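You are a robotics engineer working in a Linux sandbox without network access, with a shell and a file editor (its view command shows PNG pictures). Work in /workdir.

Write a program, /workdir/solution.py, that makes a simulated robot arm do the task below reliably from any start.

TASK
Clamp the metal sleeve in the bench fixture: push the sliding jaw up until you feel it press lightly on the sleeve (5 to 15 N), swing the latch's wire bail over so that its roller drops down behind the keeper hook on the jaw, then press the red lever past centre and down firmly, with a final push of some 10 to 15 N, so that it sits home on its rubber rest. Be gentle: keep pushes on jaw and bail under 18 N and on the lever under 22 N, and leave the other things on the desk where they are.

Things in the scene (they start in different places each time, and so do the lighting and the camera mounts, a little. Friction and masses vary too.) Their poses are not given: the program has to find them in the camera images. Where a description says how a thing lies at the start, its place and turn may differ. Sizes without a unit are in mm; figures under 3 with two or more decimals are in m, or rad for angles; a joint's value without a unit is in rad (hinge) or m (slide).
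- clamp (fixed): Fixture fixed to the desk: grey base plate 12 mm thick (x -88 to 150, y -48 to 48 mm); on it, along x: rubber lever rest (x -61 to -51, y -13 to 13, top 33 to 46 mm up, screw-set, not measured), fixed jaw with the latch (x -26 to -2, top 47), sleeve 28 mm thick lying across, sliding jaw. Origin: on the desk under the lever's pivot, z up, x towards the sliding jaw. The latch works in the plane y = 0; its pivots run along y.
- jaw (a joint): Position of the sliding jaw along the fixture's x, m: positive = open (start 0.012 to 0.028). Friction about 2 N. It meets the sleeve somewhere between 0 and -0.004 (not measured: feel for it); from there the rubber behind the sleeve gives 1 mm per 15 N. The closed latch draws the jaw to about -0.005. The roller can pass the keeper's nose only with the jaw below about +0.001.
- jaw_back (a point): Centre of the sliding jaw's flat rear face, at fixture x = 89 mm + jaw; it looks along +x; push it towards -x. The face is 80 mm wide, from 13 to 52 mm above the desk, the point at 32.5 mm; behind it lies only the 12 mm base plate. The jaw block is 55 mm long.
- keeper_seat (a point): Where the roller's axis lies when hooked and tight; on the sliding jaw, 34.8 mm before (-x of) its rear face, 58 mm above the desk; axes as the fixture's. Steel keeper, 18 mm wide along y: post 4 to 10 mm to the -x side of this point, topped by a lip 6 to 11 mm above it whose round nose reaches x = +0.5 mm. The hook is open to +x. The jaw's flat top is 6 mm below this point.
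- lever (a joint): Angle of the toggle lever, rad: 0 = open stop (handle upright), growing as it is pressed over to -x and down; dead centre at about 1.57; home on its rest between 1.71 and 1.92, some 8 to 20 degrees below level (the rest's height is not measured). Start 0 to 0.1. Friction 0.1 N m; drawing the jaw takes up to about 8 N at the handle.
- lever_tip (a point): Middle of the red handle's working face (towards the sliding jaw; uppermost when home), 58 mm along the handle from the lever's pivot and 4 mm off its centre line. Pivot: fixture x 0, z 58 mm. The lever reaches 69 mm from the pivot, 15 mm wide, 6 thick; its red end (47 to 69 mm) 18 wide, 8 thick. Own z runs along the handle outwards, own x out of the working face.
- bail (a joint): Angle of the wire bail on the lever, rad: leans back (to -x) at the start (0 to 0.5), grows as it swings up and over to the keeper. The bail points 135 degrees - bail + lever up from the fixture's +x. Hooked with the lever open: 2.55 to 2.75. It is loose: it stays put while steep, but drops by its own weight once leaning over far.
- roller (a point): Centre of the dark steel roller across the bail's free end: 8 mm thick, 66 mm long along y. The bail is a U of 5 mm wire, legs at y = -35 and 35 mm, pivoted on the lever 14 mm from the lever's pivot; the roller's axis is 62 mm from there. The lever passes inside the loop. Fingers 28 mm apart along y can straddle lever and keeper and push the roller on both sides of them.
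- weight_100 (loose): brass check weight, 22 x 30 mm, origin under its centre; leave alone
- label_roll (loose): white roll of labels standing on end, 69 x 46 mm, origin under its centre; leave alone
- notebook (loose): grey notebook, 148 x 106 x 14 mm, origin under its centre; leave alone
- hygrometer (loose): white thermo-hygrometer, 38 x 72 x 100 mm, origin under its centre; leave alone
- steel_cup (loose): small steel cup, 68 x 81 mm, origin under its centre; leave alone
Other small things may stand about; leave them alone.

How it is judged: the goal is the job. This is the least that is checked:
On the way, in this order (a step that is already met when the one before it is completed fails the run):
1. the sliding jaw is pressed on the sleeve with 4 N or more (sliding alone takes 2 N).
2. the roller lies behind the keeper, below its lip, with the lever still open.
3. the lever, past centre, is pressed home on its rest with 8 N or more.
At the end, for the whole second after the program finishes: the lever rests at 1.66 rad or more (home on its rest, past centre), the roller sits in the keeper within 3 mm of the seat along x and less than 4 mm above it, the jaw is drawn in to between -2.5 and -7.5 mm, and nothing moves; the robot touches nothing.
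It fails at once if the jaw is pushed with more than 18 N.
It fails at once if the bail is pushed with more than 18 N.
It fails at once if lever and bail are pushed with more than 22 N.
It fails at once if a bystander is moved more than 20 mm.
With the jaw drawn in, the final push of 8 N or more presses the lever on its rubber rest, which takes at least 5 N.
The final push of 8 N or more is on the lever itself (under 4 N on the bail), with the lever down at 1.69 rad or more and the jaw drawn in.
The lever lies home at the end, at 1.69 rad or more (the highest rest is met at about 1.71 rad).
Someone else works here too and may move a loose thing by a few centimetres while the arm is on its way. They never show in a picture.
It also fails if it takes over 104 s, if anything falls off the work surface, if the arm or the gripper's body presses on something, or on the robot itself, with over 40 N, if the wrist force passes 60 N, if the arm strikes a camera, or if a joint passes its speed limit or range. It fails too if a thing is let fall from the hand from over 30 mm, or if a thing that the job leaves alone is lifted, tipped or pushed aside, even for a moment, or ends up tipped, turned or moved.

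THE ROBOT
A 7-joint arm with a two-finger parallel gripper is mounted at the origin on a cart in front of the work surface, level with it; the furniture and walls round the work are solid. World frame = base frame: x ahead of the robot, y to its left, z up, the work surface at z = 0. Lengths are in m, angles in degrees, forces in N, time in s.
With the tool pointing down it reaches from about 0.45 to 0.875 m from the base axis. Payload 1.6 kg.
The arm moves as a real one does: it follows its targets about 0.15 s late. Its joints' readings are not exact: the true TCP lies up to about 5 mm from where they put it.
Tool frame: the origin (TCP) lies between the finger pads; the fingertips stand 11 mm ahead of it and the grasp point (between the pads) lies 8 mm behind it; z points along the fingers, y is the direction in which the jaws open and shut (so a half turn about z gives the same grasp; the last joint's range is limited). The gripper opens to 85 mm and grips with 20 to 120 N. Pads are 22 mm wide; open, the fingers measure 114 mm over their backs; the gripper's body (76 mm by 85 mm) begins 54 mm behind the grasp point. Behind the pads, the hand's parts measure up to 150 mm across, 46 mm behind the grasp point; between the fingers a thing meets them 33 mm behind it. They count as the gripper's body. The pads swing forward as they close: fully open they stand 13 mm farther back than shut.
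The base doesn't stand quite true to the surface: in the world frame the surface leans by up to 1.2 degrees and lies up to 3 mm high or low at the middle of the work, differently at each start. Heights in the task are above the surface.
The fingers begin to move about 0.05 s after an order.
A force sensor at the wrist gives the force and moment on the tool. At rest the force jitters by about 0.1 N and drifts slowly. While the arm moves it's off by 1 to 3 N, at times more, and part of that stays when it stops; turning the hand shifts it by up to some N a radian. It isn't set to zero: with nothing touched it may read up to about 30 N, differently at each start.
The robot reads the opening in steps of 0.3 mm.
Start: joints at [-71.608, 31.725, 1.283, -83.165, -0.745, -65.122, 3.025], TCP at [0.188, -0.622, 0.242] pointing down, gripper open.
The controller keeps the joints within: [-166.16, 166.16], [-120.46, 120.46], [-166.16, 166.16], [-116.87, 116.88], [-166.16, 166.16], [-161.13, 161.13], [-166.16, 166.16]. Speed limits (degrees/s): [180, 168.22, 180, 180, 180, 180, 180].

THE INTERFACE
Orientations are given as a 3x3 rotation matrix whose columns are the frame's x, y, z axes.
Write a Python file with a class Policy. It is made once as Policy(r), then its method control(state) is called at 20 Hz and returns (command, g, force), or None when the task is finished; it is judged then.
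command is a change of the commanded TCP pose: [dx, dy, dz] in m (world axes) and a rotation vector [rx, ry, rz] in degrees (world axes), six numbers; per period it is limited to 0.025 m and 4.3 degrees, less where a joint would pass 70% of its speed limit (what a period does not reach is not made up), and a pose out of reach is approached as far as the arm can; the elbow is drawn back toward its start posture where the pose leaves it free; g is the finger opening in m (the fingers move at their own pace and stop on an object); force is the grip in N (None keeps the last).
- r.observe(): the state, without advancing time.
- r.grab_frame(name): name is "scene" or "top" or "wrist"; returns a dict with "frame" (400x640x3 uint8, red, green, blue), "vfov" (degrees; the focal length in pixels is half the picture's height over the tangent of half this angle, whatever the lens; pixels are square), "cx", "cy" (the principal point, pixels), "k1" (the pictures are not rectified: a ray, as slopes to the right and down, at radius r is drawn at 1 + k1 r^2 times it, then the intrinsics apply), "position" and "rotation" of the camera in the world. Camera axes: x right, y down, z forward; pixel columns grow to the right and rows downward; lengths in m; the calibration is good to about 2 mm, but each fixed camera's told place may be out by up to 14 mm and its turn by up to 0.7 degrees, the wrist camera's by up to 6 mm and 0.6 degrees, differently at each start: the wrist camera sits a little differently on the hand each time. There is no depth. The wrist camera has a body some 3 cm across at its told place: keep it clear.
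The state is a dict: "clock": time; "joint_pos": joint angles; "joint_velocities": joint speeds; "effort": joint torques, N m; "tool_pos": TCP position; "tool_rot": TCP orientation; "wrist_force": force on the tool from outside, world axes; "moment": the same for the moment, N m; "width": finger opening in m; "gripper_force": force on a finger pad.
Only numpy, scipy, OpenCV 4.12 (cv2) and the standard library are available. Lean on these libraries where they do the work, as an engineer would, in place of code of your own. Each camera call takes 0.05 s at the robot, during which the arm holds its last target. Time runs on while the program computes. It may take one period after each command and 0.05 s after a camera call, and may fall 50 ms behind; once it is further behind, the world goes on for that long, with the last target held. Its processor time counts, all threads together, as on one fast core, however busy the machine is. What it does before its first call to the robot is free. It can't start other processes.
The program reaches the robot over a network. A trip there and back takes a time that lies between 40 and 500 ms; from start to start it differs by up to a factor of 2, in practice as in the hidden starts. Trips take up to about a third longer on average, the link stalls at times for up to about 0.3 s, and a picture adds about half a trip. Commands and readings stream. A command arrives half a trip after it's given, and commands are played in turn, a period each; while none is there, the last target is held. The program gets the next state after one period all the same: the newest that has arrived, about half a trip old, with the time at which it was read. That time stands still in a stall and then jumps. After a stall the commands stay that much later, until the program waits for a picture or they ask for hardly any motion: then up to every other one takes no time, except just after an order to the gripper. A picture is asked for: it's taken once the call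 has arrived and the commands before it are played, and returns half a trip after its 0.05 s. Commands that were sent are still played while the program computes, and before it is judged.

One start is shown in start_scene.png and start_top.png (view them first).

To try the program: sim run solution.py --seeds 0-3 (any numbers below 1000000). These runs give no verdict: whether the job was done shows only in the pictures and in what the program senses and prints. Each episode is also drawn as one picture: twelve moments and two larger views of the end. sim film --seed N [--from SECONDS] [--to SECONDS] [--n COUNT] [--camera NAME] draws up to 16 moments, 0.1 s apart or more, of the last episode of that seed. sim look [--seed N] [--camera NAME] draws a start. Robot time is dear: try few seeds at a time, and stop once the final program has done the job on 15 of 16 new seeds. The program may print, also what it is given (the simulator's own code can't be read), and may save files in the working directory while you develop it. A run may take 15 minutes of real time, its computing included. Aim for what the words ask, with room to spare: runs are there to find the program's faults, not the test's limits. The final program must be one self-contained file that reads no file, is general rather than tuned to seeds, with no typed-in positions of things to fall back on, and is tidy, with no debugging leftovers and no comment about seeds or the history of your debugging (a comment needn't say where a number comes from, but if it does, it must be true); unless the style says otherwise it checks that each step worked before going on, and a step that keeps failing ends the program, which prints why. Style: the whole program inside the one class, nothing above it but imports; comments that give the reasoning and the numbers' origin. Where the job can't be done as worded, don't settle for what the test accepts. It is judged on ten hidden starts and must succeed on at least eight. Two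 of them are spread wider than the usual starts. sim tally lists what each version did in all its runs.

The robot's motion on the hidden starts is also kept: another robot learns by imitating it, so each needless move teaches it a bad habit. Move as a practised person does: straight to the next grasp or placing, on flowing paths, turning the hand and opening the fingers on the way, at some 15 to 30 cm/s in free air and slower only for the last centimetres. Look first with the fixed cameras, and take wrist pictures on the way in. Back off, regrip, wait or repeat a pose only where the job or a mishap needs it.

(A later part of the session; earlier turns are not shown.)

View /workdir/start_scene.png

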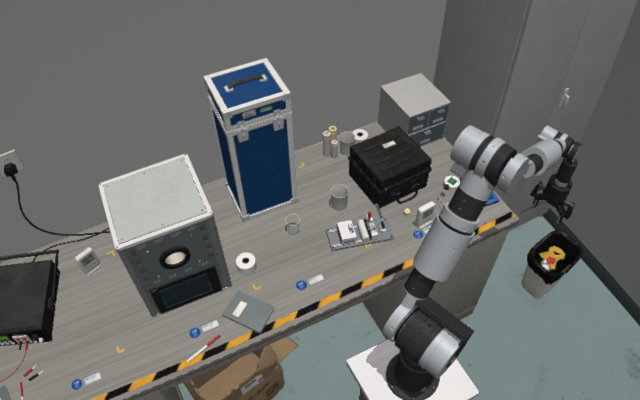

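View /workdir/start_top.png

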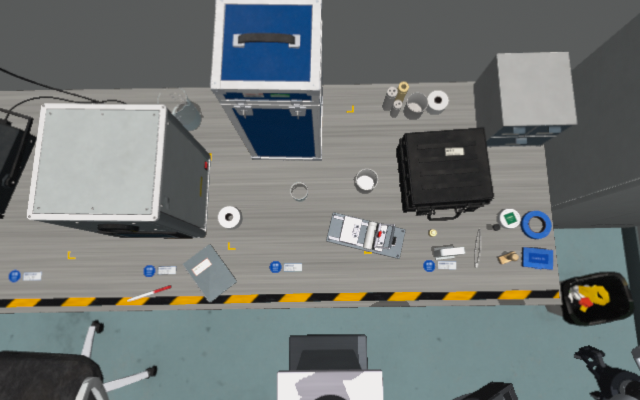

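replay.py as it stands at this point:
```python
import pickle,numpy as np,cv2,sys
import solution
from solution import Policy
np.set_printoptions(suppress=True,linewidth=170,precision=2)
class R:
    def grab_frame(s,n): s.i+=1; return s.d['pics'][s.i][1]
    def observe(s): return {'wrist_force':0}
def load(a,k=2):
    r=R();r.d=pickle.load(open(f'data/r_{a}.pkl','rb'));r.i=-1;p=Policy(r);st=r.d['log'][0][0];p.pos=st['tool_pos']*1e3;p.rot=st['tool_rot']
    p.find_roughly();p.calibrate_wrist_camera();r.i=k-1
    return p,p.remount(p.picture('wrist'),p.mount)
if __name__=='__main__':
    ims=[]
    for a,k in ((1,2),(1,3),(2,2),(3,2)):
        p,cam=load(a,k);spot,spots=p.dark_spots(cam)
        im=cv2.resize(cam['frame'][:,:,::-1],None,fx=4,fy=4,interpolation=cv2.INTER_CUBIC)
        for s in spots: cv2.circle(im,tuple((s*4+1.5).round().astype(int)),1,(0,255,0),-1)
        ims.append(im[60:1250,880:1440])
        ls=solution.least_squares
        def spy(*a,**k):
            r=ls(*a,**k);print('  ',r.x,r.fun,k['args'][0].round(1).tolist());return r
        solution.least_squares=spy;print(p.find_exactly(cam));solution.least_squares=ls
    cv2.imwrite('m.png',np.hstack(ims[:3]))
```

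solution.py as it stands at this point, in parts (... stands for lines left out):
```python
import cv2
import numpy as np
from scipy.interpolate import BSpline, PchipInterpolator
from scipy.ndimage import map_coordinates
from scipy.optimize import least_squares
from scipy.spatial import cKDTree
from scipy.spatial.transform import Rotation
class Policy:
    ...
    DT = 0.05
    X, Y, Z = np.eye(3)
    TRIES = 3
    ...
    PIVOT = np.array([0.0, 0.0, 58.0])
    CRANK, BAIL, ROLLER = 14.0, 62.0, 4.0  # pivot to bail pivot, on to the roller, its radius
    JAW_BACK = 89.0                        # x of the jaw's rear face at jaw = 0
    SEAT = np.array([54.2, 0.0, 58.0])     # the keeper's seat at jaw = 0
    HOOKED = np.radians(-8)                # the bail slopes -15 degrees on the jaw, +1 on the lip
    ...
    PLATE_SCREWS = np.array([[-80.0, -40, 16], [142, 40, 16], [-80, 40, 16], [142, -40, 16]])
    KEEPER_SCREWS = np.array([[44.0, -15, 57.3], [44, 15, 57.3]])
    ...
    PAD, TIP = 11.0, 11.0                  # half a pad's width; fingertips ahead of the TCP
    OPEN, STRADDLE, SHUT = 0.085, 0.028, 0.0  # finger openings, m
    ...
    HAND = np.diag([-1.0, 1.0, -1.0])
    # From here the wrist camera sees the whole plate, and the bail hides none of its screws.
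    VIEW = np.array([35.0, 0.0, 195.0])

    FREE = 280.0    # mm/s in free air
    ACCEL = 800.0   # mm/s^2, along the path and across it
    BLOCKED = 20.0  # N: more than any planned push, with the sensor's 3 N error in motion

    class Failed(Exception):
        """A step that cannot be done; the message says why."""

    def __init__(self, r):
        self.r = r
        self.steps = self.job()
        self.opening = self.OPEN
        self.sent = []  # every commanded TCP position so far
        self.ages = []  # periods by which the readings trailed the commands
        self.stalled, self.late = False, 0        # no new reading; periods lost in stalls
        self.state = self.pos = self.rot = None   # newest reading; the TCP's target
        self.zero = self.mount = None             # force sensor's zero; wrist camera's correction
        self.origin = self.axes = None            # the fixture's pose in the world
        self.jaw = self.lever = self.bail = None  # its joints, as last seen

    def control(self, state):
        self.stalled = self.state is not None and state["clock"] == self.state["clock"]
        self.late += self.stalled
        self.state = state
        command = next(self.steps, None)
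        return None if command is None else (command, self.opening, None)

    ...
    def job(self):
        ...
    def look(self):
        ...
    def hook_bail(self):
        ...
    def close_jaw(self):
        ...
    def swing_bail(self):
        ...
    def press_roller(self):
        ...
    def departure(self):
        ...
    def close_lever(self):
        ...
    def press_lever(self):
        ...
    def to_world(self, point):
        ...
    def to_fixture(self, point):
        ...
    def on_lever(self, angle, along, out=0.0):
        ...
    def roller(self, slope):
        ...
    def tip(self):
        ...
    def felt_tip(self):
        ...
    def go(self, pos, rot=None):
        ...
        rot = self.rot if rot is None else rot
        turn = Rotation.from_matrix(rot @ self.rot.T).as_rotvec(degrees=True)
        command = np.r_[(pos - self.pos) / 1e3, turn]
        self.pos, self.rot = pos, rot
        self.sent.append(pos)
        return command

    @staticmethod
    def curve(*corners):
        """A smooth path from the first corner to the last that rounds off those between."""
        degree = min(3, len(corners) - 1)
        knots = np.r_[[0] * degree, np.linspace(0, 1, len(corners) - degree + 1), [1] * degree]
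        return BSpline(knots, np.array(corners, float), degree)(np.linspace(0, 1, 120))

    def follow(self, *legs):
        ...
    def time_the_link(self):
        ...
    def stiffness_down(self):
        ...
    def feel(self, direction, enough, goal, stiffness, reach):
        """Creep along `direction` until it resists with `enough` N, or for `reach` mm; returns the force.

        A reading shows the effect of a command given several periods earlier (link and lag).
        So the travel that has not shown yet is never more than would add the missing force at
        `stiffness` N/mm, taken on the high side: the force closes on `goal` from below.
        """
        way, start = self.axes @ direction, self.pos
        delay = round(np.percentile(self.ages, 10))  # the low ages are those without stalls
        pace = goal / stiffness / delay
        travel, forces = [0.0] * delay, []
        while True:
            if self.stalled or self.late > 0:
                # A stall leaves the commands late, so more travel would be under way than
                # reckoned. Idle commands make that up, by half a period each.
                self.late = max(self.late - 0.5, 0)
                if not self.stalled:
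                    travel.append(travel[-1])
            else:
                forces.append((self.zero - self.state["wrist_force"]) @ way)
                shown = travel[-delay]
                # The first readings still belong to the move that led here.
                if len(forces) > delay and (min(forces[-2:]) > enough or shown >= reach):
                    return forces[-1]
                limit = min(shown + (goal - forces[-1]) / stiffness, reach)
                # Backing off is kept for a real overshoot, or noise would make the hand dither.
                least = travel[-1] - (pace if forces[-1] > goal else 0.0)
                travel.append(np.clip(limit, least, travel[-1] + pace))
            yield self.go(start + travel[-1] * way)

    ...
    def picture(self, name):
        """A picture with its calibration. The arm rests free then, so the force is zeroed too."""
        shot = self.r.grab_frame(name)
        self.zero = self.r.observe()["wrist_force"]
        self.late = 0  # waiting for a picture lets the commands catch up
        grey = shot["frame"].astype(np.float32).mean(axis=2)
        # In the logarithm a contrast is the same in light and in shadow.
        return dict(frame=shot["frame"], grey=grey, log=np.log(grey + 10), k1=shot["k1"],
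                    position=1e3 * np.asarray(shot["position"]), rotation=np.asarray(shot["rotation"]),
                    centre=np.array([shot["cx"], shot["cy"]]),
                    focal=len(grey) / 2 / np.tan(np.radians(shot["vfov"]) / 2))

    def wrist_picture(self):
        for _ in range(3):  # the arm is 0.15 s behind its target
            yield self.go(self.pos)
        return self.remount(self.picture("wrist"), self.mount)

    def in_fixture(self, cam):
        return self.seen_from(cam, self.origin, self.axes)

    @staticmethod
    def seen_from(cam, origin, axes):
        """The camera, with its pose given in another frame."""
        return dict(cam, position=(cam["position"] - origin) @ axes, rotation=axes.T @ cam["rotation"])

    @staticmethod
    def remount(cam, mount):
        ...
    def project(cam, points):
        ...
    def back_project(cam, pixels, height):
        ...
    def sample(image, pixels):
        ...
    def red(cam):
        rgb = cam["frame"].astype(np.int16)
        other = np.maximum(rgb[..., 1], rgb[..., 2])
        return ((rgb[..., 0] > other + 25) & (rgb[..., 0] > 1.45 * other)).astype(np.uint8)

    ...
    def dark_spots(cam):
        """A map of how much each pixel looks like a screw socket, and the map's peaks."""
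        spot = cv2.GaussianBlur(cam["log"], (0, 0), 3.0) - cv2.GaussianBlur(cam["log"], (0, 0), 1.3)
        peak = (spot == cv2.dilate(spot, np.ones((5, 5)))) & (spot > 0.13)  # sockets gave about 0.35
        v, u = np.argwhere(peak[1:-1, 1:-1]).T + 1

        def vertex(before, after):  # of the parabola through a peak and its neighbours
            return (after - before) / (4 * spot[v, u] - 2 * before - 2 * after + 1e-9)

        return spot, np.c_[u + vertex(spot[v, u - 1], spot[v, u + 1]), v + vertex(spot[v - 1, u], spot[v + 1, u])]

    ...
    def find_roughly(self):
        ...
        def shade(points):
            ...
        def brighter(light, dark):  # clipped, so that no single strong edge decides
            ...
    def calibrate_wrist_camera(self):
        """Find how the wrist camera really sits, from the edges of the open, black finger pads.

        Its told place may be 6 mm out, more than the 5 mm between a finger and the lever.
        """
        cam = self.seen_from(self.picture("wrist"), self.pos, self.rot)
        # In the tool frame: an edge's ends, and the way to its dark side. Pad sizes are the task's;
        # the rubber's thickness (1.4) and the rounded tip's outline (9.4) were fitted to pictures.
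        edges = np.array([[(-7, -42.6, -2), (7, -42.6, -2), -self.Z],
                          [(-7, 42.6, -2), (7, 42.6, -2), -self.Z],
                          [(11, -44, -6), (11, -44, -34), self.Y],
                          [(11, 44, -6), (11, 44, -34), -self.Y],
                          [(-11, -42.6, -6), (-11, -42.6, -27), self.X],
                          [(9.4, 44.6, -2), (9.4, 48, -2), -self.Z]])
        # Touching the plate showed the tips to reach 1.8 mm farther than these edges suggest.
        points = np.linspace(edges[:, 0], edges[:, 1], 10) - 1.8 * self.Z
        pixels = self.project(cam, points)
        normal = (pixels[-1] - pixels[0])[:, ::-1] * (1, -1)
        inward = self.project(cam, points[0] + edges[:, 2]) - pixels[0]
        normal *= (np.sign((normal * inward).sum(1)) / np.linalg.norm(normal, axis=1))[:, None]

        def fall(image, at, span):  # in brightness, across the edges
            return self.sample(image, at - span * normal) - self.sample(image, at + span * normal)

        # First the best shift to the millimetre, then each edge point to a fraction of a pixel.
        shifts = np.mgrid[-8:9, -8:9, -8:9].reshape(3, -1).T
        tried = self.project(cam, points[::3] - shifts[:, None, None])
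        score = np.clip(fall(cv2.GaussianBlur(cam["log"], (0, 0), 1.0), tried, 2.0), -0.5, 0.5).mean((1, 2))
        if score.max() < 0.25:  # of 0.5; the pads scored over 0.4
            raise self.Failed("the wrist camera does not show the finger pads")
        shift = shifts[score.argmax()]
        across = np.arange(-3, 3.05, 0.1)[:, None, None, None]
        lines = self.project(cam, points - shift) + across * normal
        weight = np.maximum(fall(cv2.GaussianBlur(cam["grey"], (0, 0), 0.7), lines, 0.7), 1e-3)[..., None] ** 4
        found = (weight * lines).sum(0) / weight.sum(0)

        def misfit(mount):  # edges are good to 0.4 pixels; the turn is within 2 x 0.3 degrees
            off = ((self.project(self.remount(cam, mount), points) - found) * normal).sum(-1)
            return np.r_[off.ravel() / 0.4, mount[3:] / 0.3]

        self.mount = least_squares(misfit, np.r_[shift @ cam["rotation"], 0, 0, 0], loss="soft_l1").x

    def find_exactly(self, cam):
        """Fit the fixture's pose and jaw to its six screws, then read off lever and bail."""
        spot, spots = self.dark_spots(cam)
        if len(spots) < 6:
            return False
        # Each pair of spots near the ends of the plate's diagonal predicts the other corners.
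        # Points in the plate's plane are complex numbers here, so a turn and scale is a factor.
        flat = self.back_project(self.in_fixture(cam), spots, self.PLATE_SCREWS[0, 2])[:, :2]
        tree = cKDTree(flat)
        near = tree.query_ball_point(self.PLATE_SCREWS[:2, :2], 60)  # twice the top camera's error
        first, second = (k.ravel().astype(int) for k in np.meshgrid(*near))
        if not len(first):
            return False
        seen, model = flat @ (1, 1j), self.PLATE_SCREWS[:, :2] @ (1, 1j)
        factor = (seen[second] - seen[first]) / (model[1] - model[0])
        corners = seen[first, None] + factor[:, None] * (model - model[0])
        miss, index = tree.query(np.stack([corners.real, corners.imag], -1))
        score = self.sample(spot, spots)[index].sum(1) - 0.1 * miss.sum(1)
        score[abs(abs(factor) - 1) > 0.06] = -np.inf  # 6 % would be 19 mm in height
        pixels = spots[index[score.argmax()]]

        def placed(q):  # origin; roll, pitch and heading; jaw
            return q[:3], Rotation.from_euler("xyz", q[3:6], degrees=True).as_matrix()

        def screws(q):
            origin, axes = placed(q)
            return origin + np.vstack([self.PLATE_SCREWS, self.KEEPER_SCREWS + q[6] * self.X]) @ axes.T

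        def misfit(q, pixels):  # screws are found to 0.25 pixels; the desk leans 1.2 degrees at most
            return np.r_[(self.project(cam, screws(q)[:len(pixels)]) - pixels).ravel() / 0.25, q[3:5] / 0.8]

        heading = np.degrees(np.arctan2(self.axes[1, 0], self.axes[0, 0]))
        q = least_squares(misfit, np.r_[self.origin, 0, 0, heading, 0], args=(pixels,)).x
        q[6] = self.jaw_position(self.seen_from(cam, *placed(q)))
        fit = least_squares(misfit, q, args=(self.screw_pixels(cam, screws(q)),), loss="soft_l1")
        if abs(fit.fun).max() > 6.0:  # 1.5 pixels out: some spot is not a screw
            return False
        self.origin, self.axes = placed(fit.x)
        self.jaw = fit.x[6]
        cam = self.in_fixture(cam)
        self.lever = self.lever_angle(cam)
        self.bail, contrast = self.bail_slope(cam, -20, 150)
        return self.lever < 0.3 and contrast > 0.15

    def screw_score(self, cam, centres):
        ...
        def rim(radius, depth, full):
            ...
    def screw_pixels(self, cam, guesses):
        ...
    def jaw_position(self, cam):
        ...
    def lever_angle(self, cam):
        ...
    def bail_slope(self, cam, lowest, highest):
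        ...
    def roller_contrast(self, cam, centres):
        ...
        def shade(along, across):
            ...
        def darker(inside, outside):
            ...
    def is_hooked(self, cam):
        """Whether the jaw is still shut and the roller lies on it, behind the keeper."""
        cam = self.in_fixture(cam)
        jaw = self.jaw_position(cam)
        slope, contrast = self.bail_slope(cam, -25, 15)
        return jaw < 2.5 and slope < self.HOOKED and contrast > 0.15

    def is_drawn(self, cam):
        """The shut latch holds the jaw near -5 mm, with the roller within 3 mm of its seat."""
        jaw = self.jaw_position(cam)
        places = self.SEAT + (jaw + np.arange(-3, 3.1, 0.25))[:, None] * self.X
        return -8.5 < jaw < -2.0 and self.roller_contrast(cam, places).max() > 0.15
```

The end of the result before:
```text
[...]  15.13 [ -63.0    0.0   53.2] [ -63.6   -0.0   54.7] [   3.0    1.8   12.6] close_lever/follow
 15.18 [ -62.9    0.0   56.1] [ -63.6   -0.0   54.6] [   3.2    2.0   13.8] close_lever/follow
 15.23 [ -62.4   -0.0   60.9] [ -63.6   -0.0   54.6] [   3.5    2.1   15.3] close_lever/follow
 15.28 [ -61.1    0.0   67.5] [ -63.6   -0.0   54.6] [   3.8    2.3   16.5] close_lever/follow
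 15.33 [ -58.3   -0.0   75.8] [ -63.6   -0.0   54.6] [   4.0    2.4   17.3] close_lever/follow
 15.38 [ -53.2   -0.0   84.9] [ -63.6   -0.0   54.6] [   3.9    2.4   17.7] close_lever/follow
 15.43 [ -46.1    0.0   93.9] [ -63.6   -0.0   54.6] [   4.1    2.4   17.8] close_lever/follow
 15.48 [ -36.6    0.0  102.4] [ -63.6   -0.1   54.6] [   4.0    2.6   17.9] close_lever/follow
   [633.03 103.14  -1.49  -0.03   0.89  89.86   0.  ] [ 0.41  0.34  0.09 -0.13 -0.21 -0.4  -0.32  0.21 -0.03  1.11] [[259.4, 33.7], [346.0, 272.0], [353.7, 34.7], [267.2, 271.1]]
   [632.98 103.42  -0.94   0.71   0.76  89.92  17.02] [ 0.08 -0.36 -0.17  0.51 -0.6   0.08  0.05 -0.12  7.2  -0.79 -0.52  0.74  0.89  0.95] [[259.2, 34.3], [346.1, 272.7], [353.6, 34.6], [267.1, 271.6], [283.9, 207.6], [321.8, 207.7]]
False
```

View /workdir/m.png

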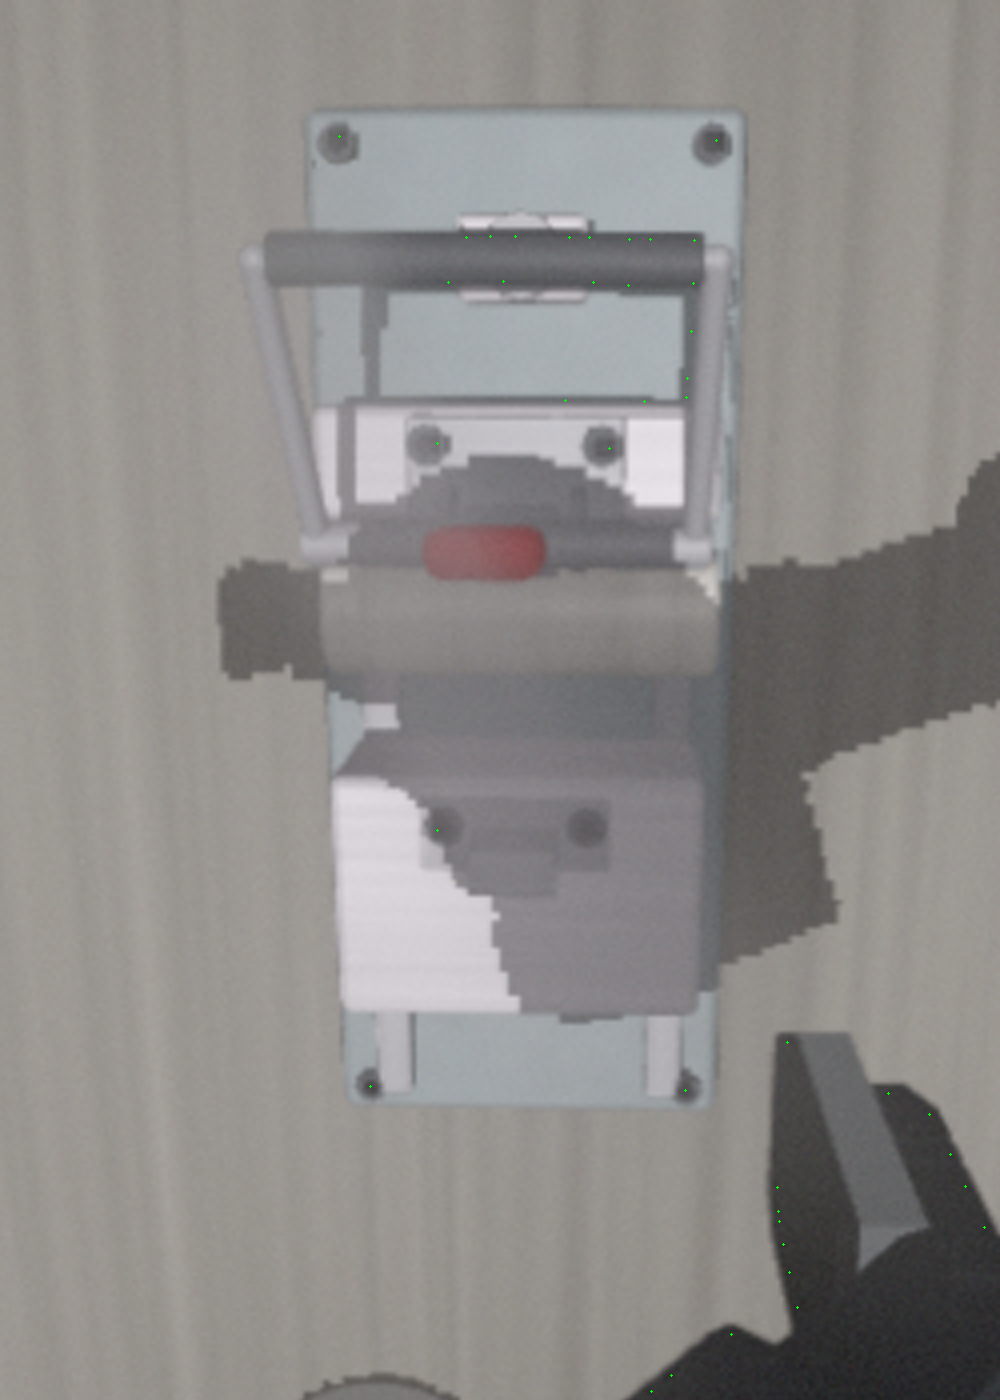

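```bash
cd /workdir; python3 - <<'E'
import pickle,numpy as np,cv2,glob
np.set_printoptions(suppress=True,linewidth=190,formatter={'float':'{:8.2f}'.format})
L=pickle.load(open('data/r_17.pkl','rb'))['log']
for l in L[::2]:
    if 13.6<l[0]['clock']<15.9: print('%.2f'%l[0]['clock'],l[0]['joint_pos'],l[0]['effort'][:4])
for k in [2,3,4,5,6,7,8,9,10,11,12,13,14,15,17]:
    d=pickle.load(open(f'data/r_{k}.pkl','rb'));L=d['log'];A=d['axes']
    I=[i for i,l in enumerate(L) if 'press_lever/feel' in l[3]];I=[i for i in I if i>I[-1]-130];F=np.array([((l[0]['wrist_force']-l[4])@A)[2] for l in L]);Z=np.array([l[1]@A[:,2] for l in L]);M=np.array([l[0]['tool_pos']@A[:,2]*1e3 for l in L])
    c=[i for i in range(I[0]+8,I[-1]+3) if F[i]>1.0][0]-1
    print(k,'j3 %.0f j4 %.1f'%tuple(L[c][0]['joint_pos'][2:4]),' '.join('%.2f'%(M[i]-Z[i-6]) for i in list(range(I[0]+8,c,5))+[c]))
W=np.array([cv2.imread(f) for f in sorted(glob.glob('wr/*.png'))][:48])
cv2.imwrite('m.png',np.vstack([np.hstack([cv2.resize(w,(240,150)) for w in W[i:i+8]]) for i in range(0,48,8)]))
ims=[]
for k in range(0,18):
    P=pickle.load(open(f'data/r_{k}.pkl','rb'))['pics'];ims.append(np.vstack([cv2.resize(P[j][1]['frame'][:,:,::-1],(320,200)) for j in (0,1)]))
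cv2.imwrite('w.png',np.vstack([np.hstack(ims[i:i+6]) for i in (0,6,12)]))
E
```

View /workdir/m.png

View /workdir/w.png

```text
13.63 [   -1.84    37.64   -11.98  -105.56    10.19   -38.37    49.80] [   -3.22   -36.86    -1.74     9.19]
13.73 [   -2.07    37.86   -11.81  -105.56    10.12   -38.12    49.74] [   -2.11   -39.31    -1.68     8.97]
13.83 [   -2.19    37.95   -11.70  -105.56    10.05   -38.02    49.73] [   -2.41   -38.61    -1.51     8.36]
13.93 [   -2.26    37.95   -11.61  -105.56     9.97   -37.99    49.77] [   -2.82   -39.85    -1.34     7.52]
14.03 [   -2.30    37.95   -11.53  -105.56     9.89   -37.97    49.84] [   -2.95   -42.07    -1.30     6.44]
14.13 [   -2.36    37.95   -11.44  -105.59     9.82   -37.95    49.92] [   -3.03   -44.05    -1.37     6.41]
14.23 [   -2.41    37.95   -11.36  -105.64     9.74   -37.93    49.99] [   -3.03   -45.15    -1.38     6.56]
14.33 [   -2.47    37.95   -11.28  -105.68     9.67   -37.89    50.05] [   -2.97   -45.84    -1.35     6.61]
14.43 [   -2.53    37.94   -11.20  -105.71     9.61   -37.84    50.11] [   -2.99   -44.94    -1.32     6.58]
14.53 [   -2.58    37.93   -11.12  -105.74     9.54   -37.79    50.17] [   -2.99   -44.79    -1.34     6.58]
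14.63 [   -2.64    37.93   -11.04  -105.77     9.48   -37.75    50.23] [   -2.98   -44.52    -1.33     6.56]
14.73 [   -2.69    37.93   -10.97  -105.80     9.41   -37.70    50.28] [   -2.97   -43.81    -1.32     6.55]
14.83 [   -2.74    37.93   -10.89  -105.82     9.35   -37.66    50.34] [   -3.05   -42.78    -1.22     6.37]
14.93 [   -2.79    37.92   -10.83  -105.83     9.29   -37.65    50.39] [   -3.24   -41.38    -0.96     5.87]
15.03 [   -2.84    37.92   -10.76  -105.84     9.23   -37.64    50.44] [   -3.52   -40.51    -0.69     5.43]
15.13 [   -2.88    37.92   -10.70  -105.85     9.17   -37.64    50.49] [   -3.66   -38.70    -0.45     5.10]
15.23 [   -2.93    37.90   -10.64  -105.87     9.11   -37.62    50.54] [   -3.79   -37.34    -0.29     4.92]
15.33 [   -2.97    37.89   -10.58  -105.88     9.05   -37.61    50.59] [   -3.89   -36.51    -0.18     4.76]
15.43 [   -3.01    37.88   -10.52  -105.89     8.99   -37.60    50.64] [   -3.91   -36.14    -0.09     4.74]
15.53 [   -3.05    37.86   -10.46  -105.91     8.93   -37.59    50.69] [   -3.86   -36.33    -0.09     4.80]
15.63 [   -3.08    37.82   -10.41  -105.94     8.86   -37.58    50.76] [   -2.66   -46.19    -1.00     6.29]
15.73 [   -3.08    37.52   -10.40  -105.95     8.71   -37.91    50.94] [    8.23   -63.17    -5.01     9.41]
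15.83 [   -2.71    36.50   -10.55  -105.95     8.45   -39.16    51.43] [   12.25   -64.91    -6.60    10.23]
2 j3 -2 j4 -100.8 0.24 0.28 0.14 0.12
3 j3 -17 j4 -116.3 0.57 0.69 0.55 0.54 0.54 0.56 0.56 0.58 0.53 0.54 0.55
4 j3 -1 j4 -99.3 0.14 0.13 0.02 -0.01 0.00 -0.01 -0.01 -0.00 -0.00 0.00
5 j3 -23 j4 -113.6 0.64 0.66 0.51 0.52 0.50 0.50 0.50 0.50 0.50 0.52 0.50 0.50 0.50 0.50 0.51
6 j3 -4 j4 -111.1 0.61 0.59 0.47 0.43 0.42 0.44 0.47 0.48 0.47 0.45 0.46 0.47 0.47 0.47
7 j3 2 j4 -83.4 0.58 0.67 0.64 0.52 0.39 0.36 0.37 0.37 0.37
Traceback (most recent call last):
  File "<stdin>", line 9, in <module>
IndexError: list index out of range
```

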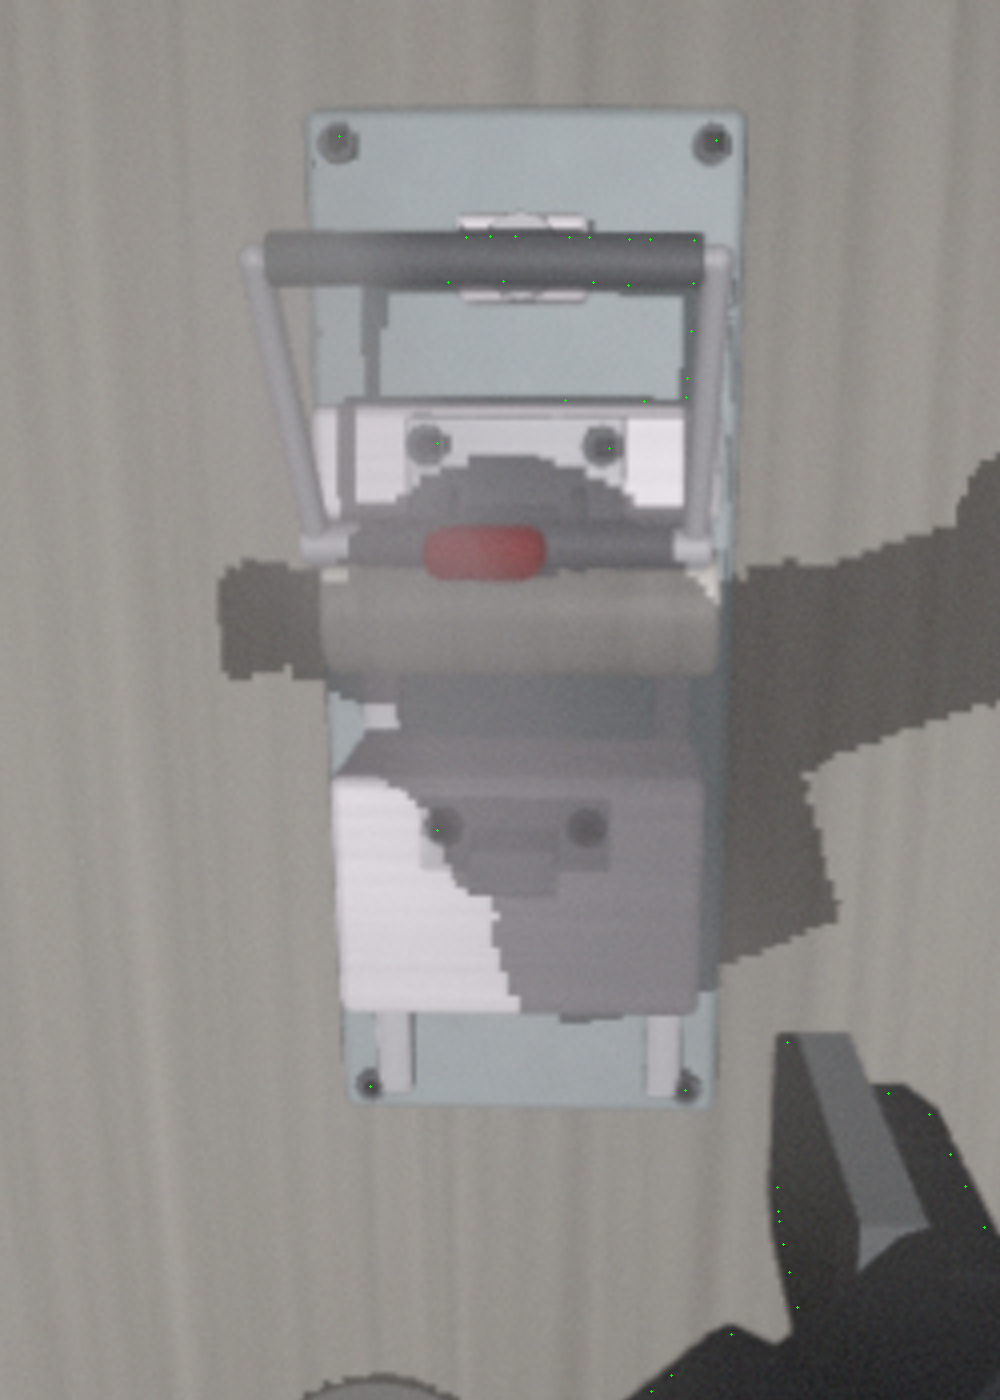

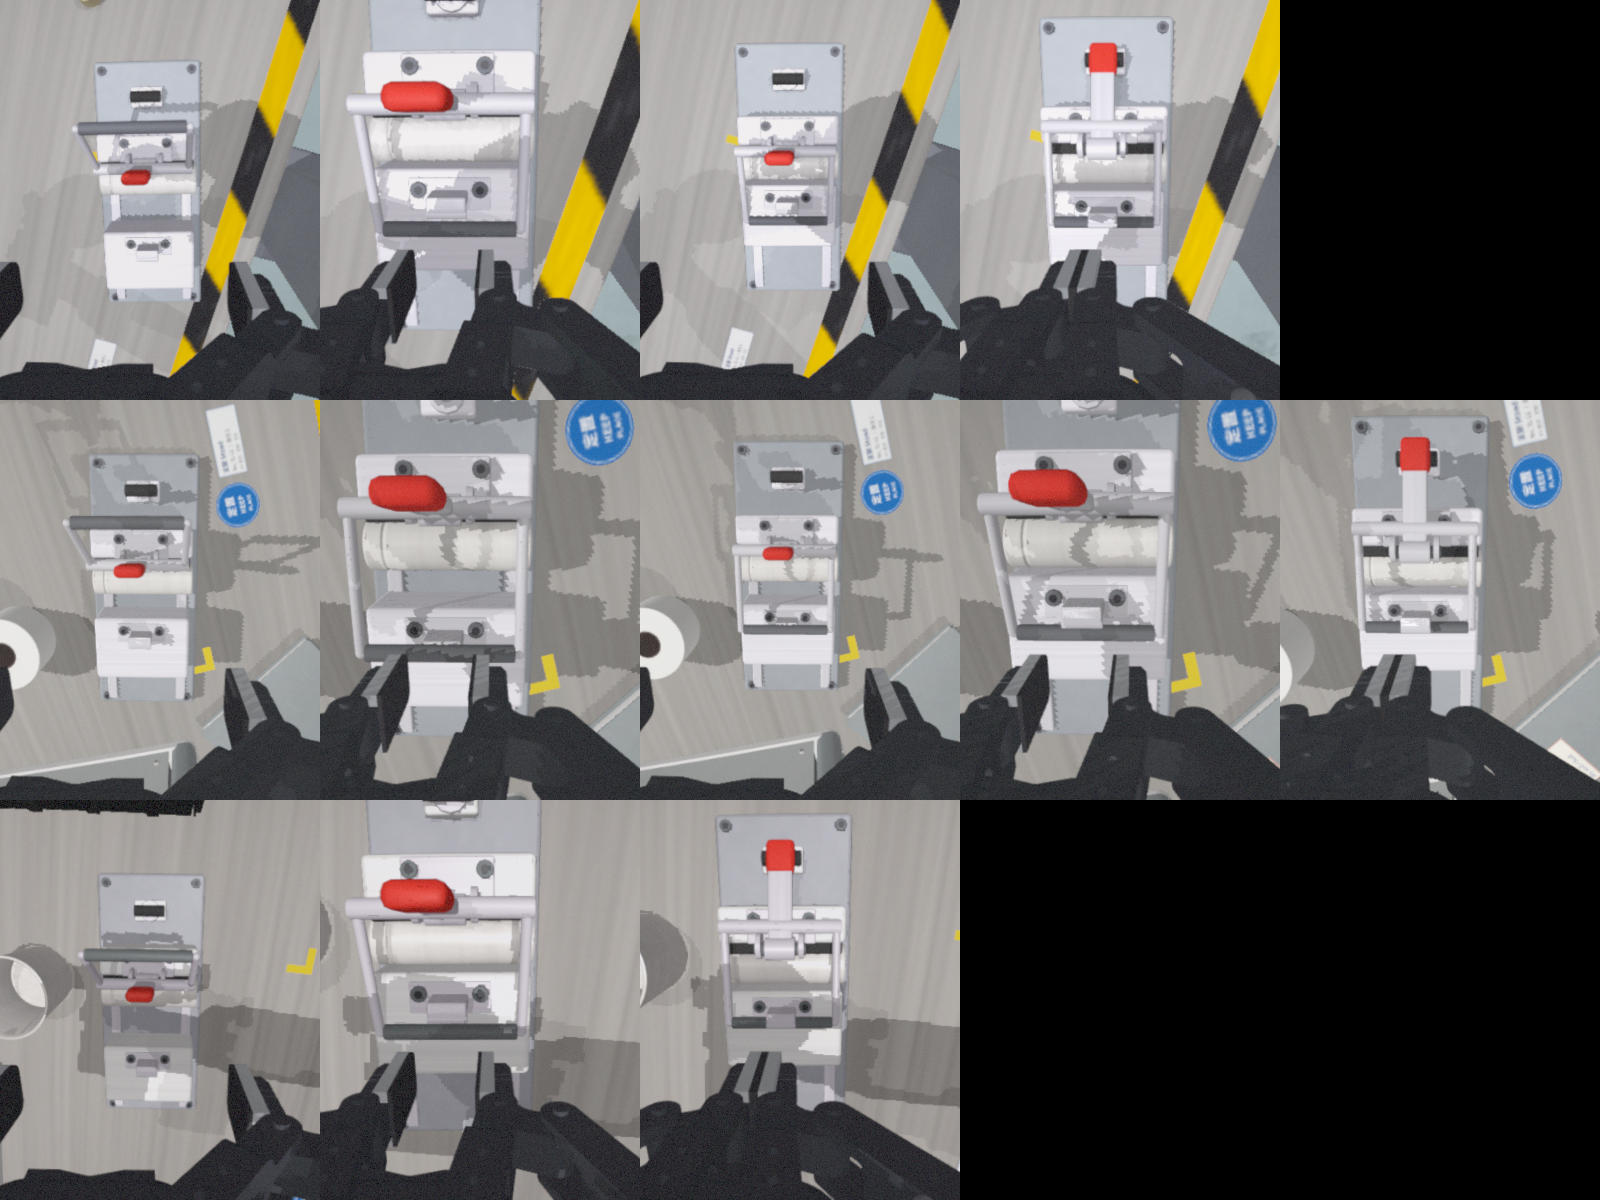

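```bash
cd /workdir; python3 - <<'E'
import pickle,numpy as np,cv2,glob
print(np.diff([l[0]['clock'] for l in pickle.load(open('data/r_13.pkl','rb'))['log'][:14]]).round(2))
W=np.array([cv2.imread(f) for f in sorted(glob.glob('wr/*.png'))][:56])
cv2.imwrite('m.png',np.vstack([np.hstack([cv2.resize(w,(240,150)) for w in W[i:i+8]]) for i in range(0,56,8)]))
ims=[]
for k in range(0,18):
    P=pickle.load(open(f'data/r_{k}.pkl','rb'))['pics'];ims.append(np.vstack([cv2.resize(P[j][1]['frame'][:,:,::-1],(320,200)) for j in (0,1)]))
cv2.imwrite('w.png',np.vstack([np.hstack(ims[i:i+6]) for i in (0,6,12)]))
E
sim look --seed 2000 --camera wrist
```

View /workdir/m.png

View /workdir/w.png

```text
[0.47 0.05 0.05 0.   0.   0.   0.   0.   0.3  0.05 0.04 0.06 0.04]
picture: /workdir/pics/look_349.png
```

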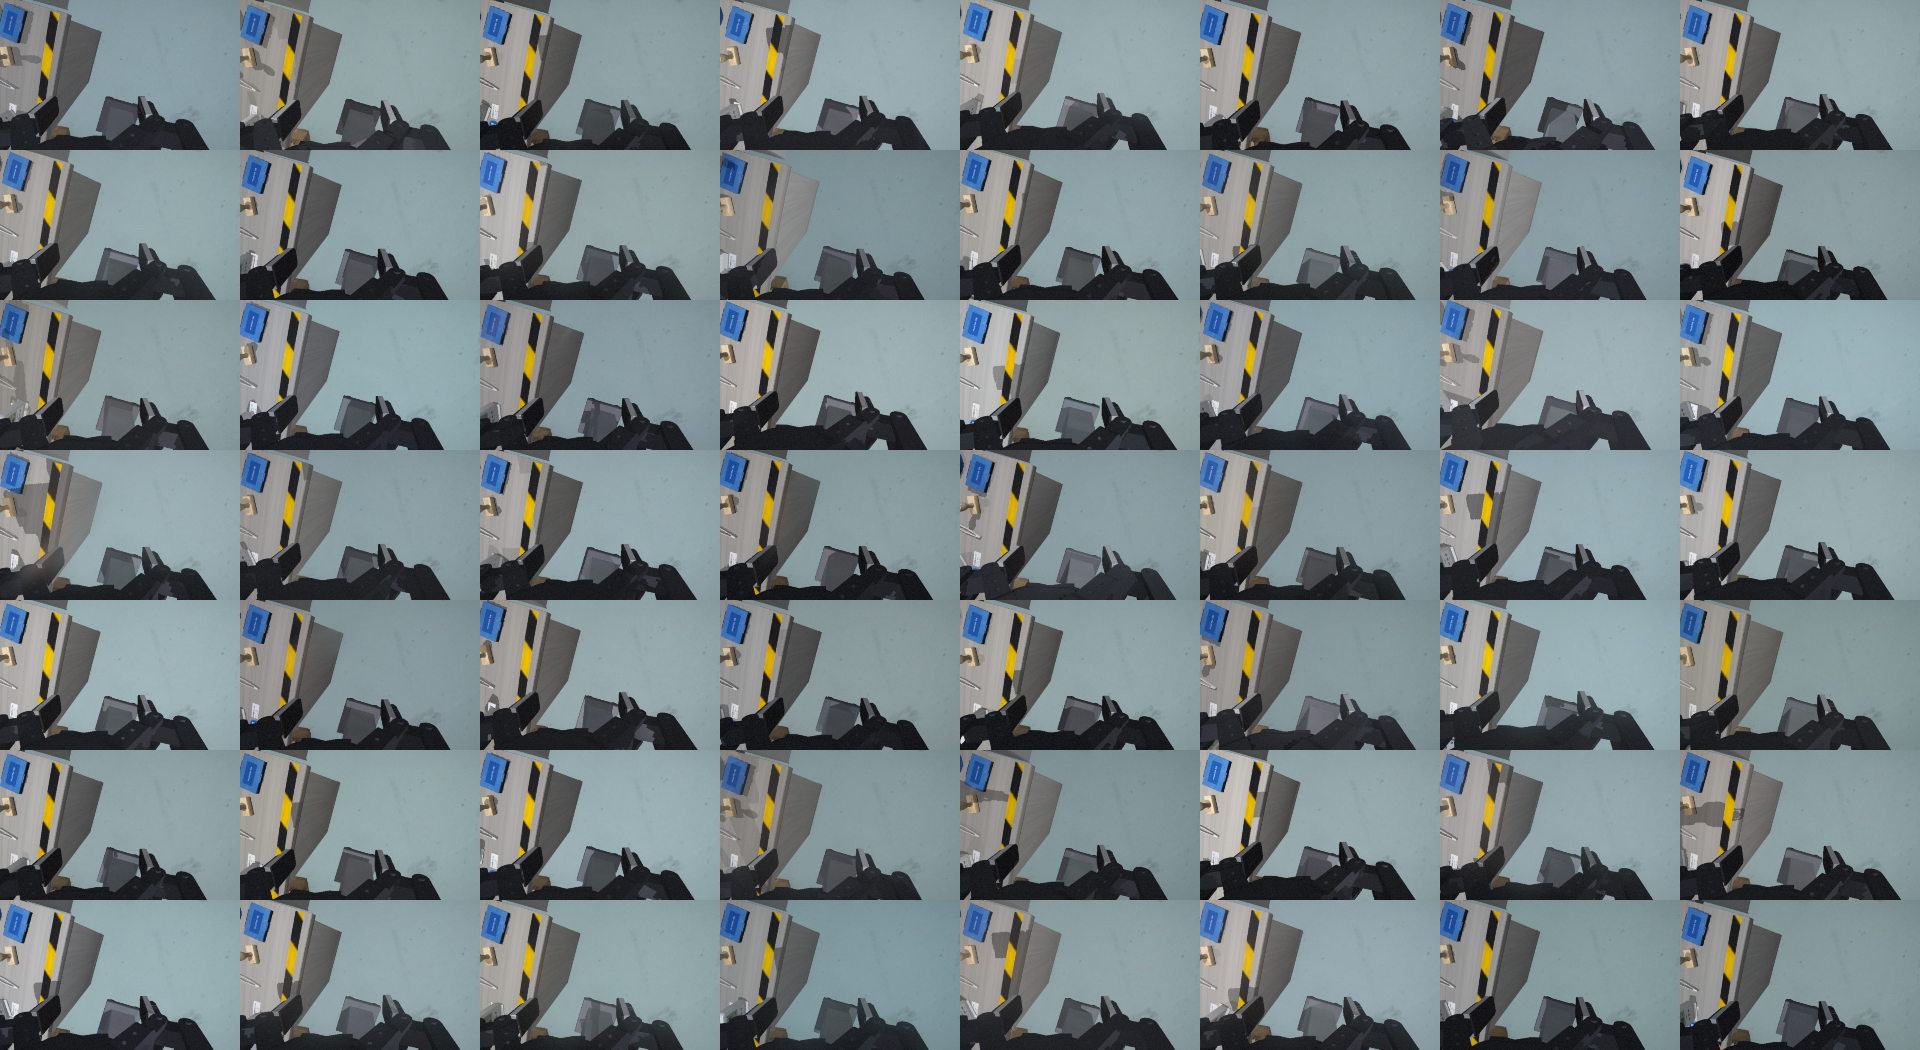

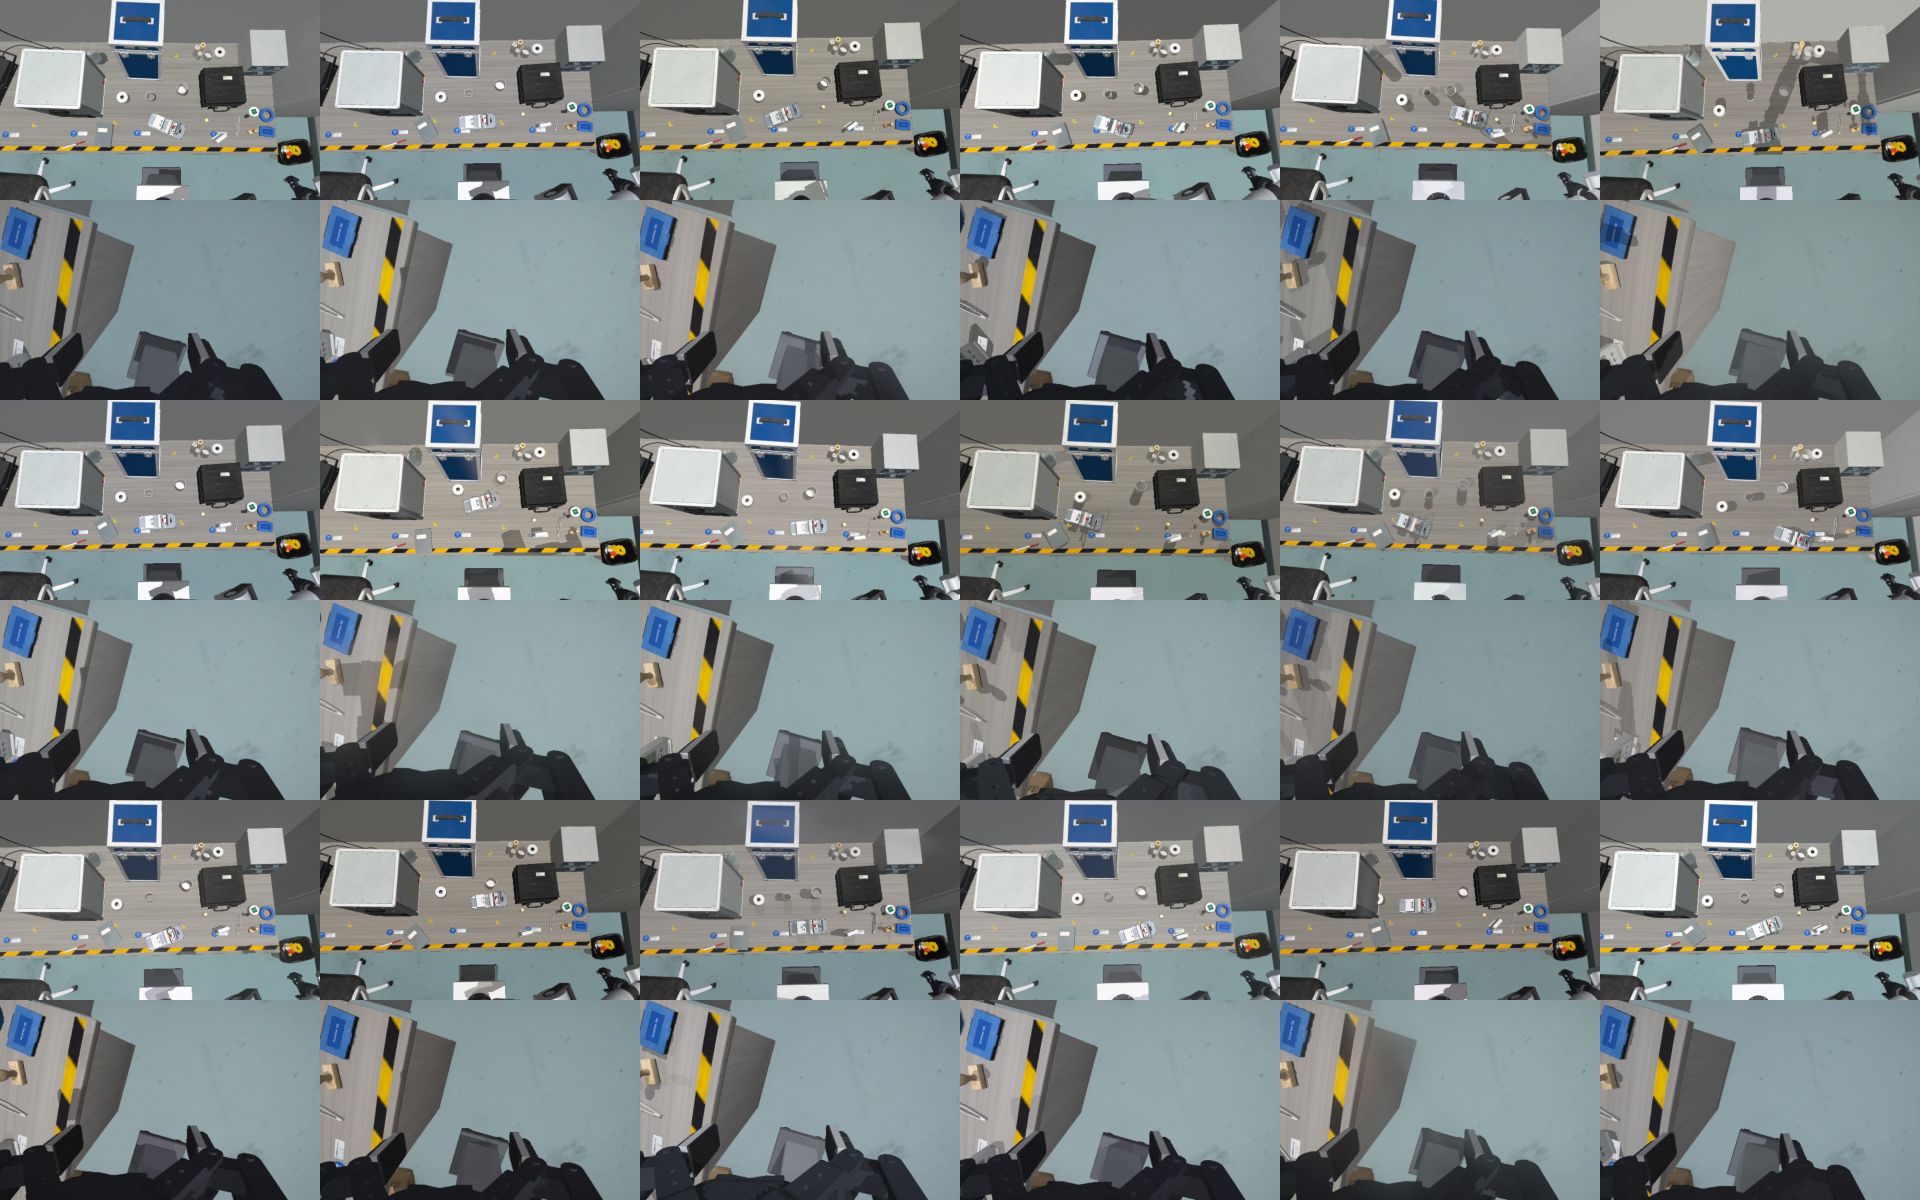

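```bash
cd /workdir; python3 - <<'E'
s=open('solution.py').read()
def rep(a,b):
    global s
    assert s.count(a)==1,a
    s=s.replace(a,b)
rep('''        self.stalled = self.state is not None and state["clock"] == self.state["clock"]
        self.late += self.stalled
''','''        if self.state is not None and state["clock"] == self.state["clock"]:
            self.late = True
''')
rep('''        self.stalled, self.late = False, 0        # no new reading; periods lost in stalls
''','''        self.late = False  # the link has stalled since the last picture, so commands run late
''')
a=s.index('            if self.stalled or self.late > 0:');b=s.index('            else:\n                forces.append')
s=s[:a]+'''            if self.late:
                # More travel would be under way than reckoned. Waiting for a picture lets the
                # commands catch up for certain; idle commands were seen not to.
                self.r.grab_frame("wrist")
                self.late = False
'''+s[b:]
rep("        self.late = 0  # waiting for a picture lets the commands catch up\n","        self.late = False\n")
a=s.index('        rgb = cam["frame"].astype(np.int16)');b=s.index('    @staticmethod\n    def dark_spots')
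s=s[:a]+'''        """Red by hue, however pale: a glint or a smudge on the lens washes the colour out."""
        r, g, b = cam["frame"].astype(np.int16).transpose(2, 0, 1)
        return (r - np.maximum(g, b) > 15 + 2 * abs(g - b)).astype(np.uint8)

'''+s[b:]
rep('''        peak = (spot == cv2.dilate(spot, np.ones((5, 5)))) & (spot > 0.13)  # sockets gave about 0.35
''','''        # Sockets gave about 0.35, and a third of that behind a smudge on the lens.
        peak = (spot == cv2.dilate(spot, np.ones((5, 5)))) & (spot > 0.05)
''')
rep('''loss="soft_l1")
        if abs(fit.fun).max() > 6.0:  # 1.5 pixels out: some spot is not a screw
            return False
''','''loss="cauchy")
        # A shadow's edge may draw one screw aside; if two are a pixel out, the fit is wrong.
        if np.sort(np.hypot(*fit.fun[:12].reshape(6, 2).T))[-2] > 4.0:
            return False
''')
s=s.replace("contrast > 0.15","contrast > self.ROLLER_SEEN").replace(".max() > 0.15",".max() > self.ROLLER_SEEN")
rep('''    class Failed(''','''    ROLLER_SEEN = 0.13  # least contrast: a roller gave 0.25 to 0.3, an empty jaw 0.11 at most

    class Failed(''')
open('solution.py','w').write(s)
E
cat > haze.py <<'E'
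from replay import *
import copy,time
rng=np.random.default_rng(0)
def haze(f,c,a=.7):
    yy,xx=np.mgrid[:400,:640];w=(a*np.exp(-((xx-c[0])**2+(yy-c[1])**2)/2/rng.uniform(40,80)**2))[...,None]
    return np.clip((1-w)*f+w*cv2.GaussianBlur(f.astype(np.float32),(0,0),30)+w*rng.normal(0,2,f.shape),0,255).astype(np.uint8)
E=[];bad=0;n=0
for a in [2,3,4,5,6,7,10,11,12,13,14,15,16,17]:
    p,cam=load(a);ok=p.find_exactly(cam);assert ok,a
    ref=(p.to_world([-55,0,50]),p.to_world([100,0,30]),p.jaw,p.bail,p.lever);A=p.axes;D=p.r.d;orig=[x[1]['frame'] for x in D['pics']]
    for t in range(8):
        n+=1;c=(rng.uniform(200,400),rng.uniform(20,320));st=rng.bit_generator.state
        for j,x in enumerate(D['pics']): x[1]['frame']=haze(orig[j],c if j else (rng.uniform(270,370),rng.uniform(200,280)))
        r=R();r.d=D;r.i=-1;q=Policy(r);s0=D['log'][0][0];q.pos=s0['tool_pos']*1e3;q.rot=s0['tool_rot']
        try:
            q.find_roughly();q.calibrate_wrist_camera();ok=q.find_exactly(q.remount(q.picture('wrist'),q.mount))
        except Policy.Failed as e: print(a,np.round(c),e);bad+=1;continue
        if not ok: print(a,np.round(c),'no fit',q.lever,q.bail);bad+=1;continue
        e=np.r_[(q.to_world([-55,0,50])-ref[0])@A,(q.to_world([100,0,30])-ref[1])@A,q.jaw-ref[2],np.degrees(q.bail-ref[3]),q.lever-ref[4]];E.append(e)
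        if abs(e[:7]).max()>2 or abs(e[7])>4: print(a,np.round(c),e)
        if len(orig)==5:
            h=q.is_hooked(q.remount(q.picture('wrist'),q.mount));cam=q.in_fixture(q.remount(q.picture('wrist'),q.mount));l=q.lever_angle(cam);d=q.is_drawn(cam)
            if not(h and d and l>1.3):print(a,np.round(c),'check',h,d,l)
E=np.array(E);print(n,bad,E.std(0),abs(E).max(0))
E
python3 haze.py; python3 offtop.py | head -8
```

```text
112 0 [0.2  0.07 0.22 0.19 0.1  0.24 0.15 0.48 0.01] [0.88 0.29 0.98 0.8  0.38 1.12 0.67 2.   0.09]
[ 100.    436.17 -216.42   63.      0.77    0.  ] [379.   694.1  222.29 114.     1.2    0.64]
[[ 133.    510.56  -61.96   93.      0.77    0.36]
 [ 362.    451.25  -31.77   72.      0.82    0.33]
 [ 231.    556.76   -3.85   87.      0.84    0.4 ]
 [ 295.    517.02 -123.79  105.      0.84    0.44]
 [ 206.    506.84  -82.44   78.      0.87    0.37]
 [ 117.    516.89 -142.54   81.      0.89    0.44]]
[[ 182.    436.17   17.73   81.      1.12    0.41]
```

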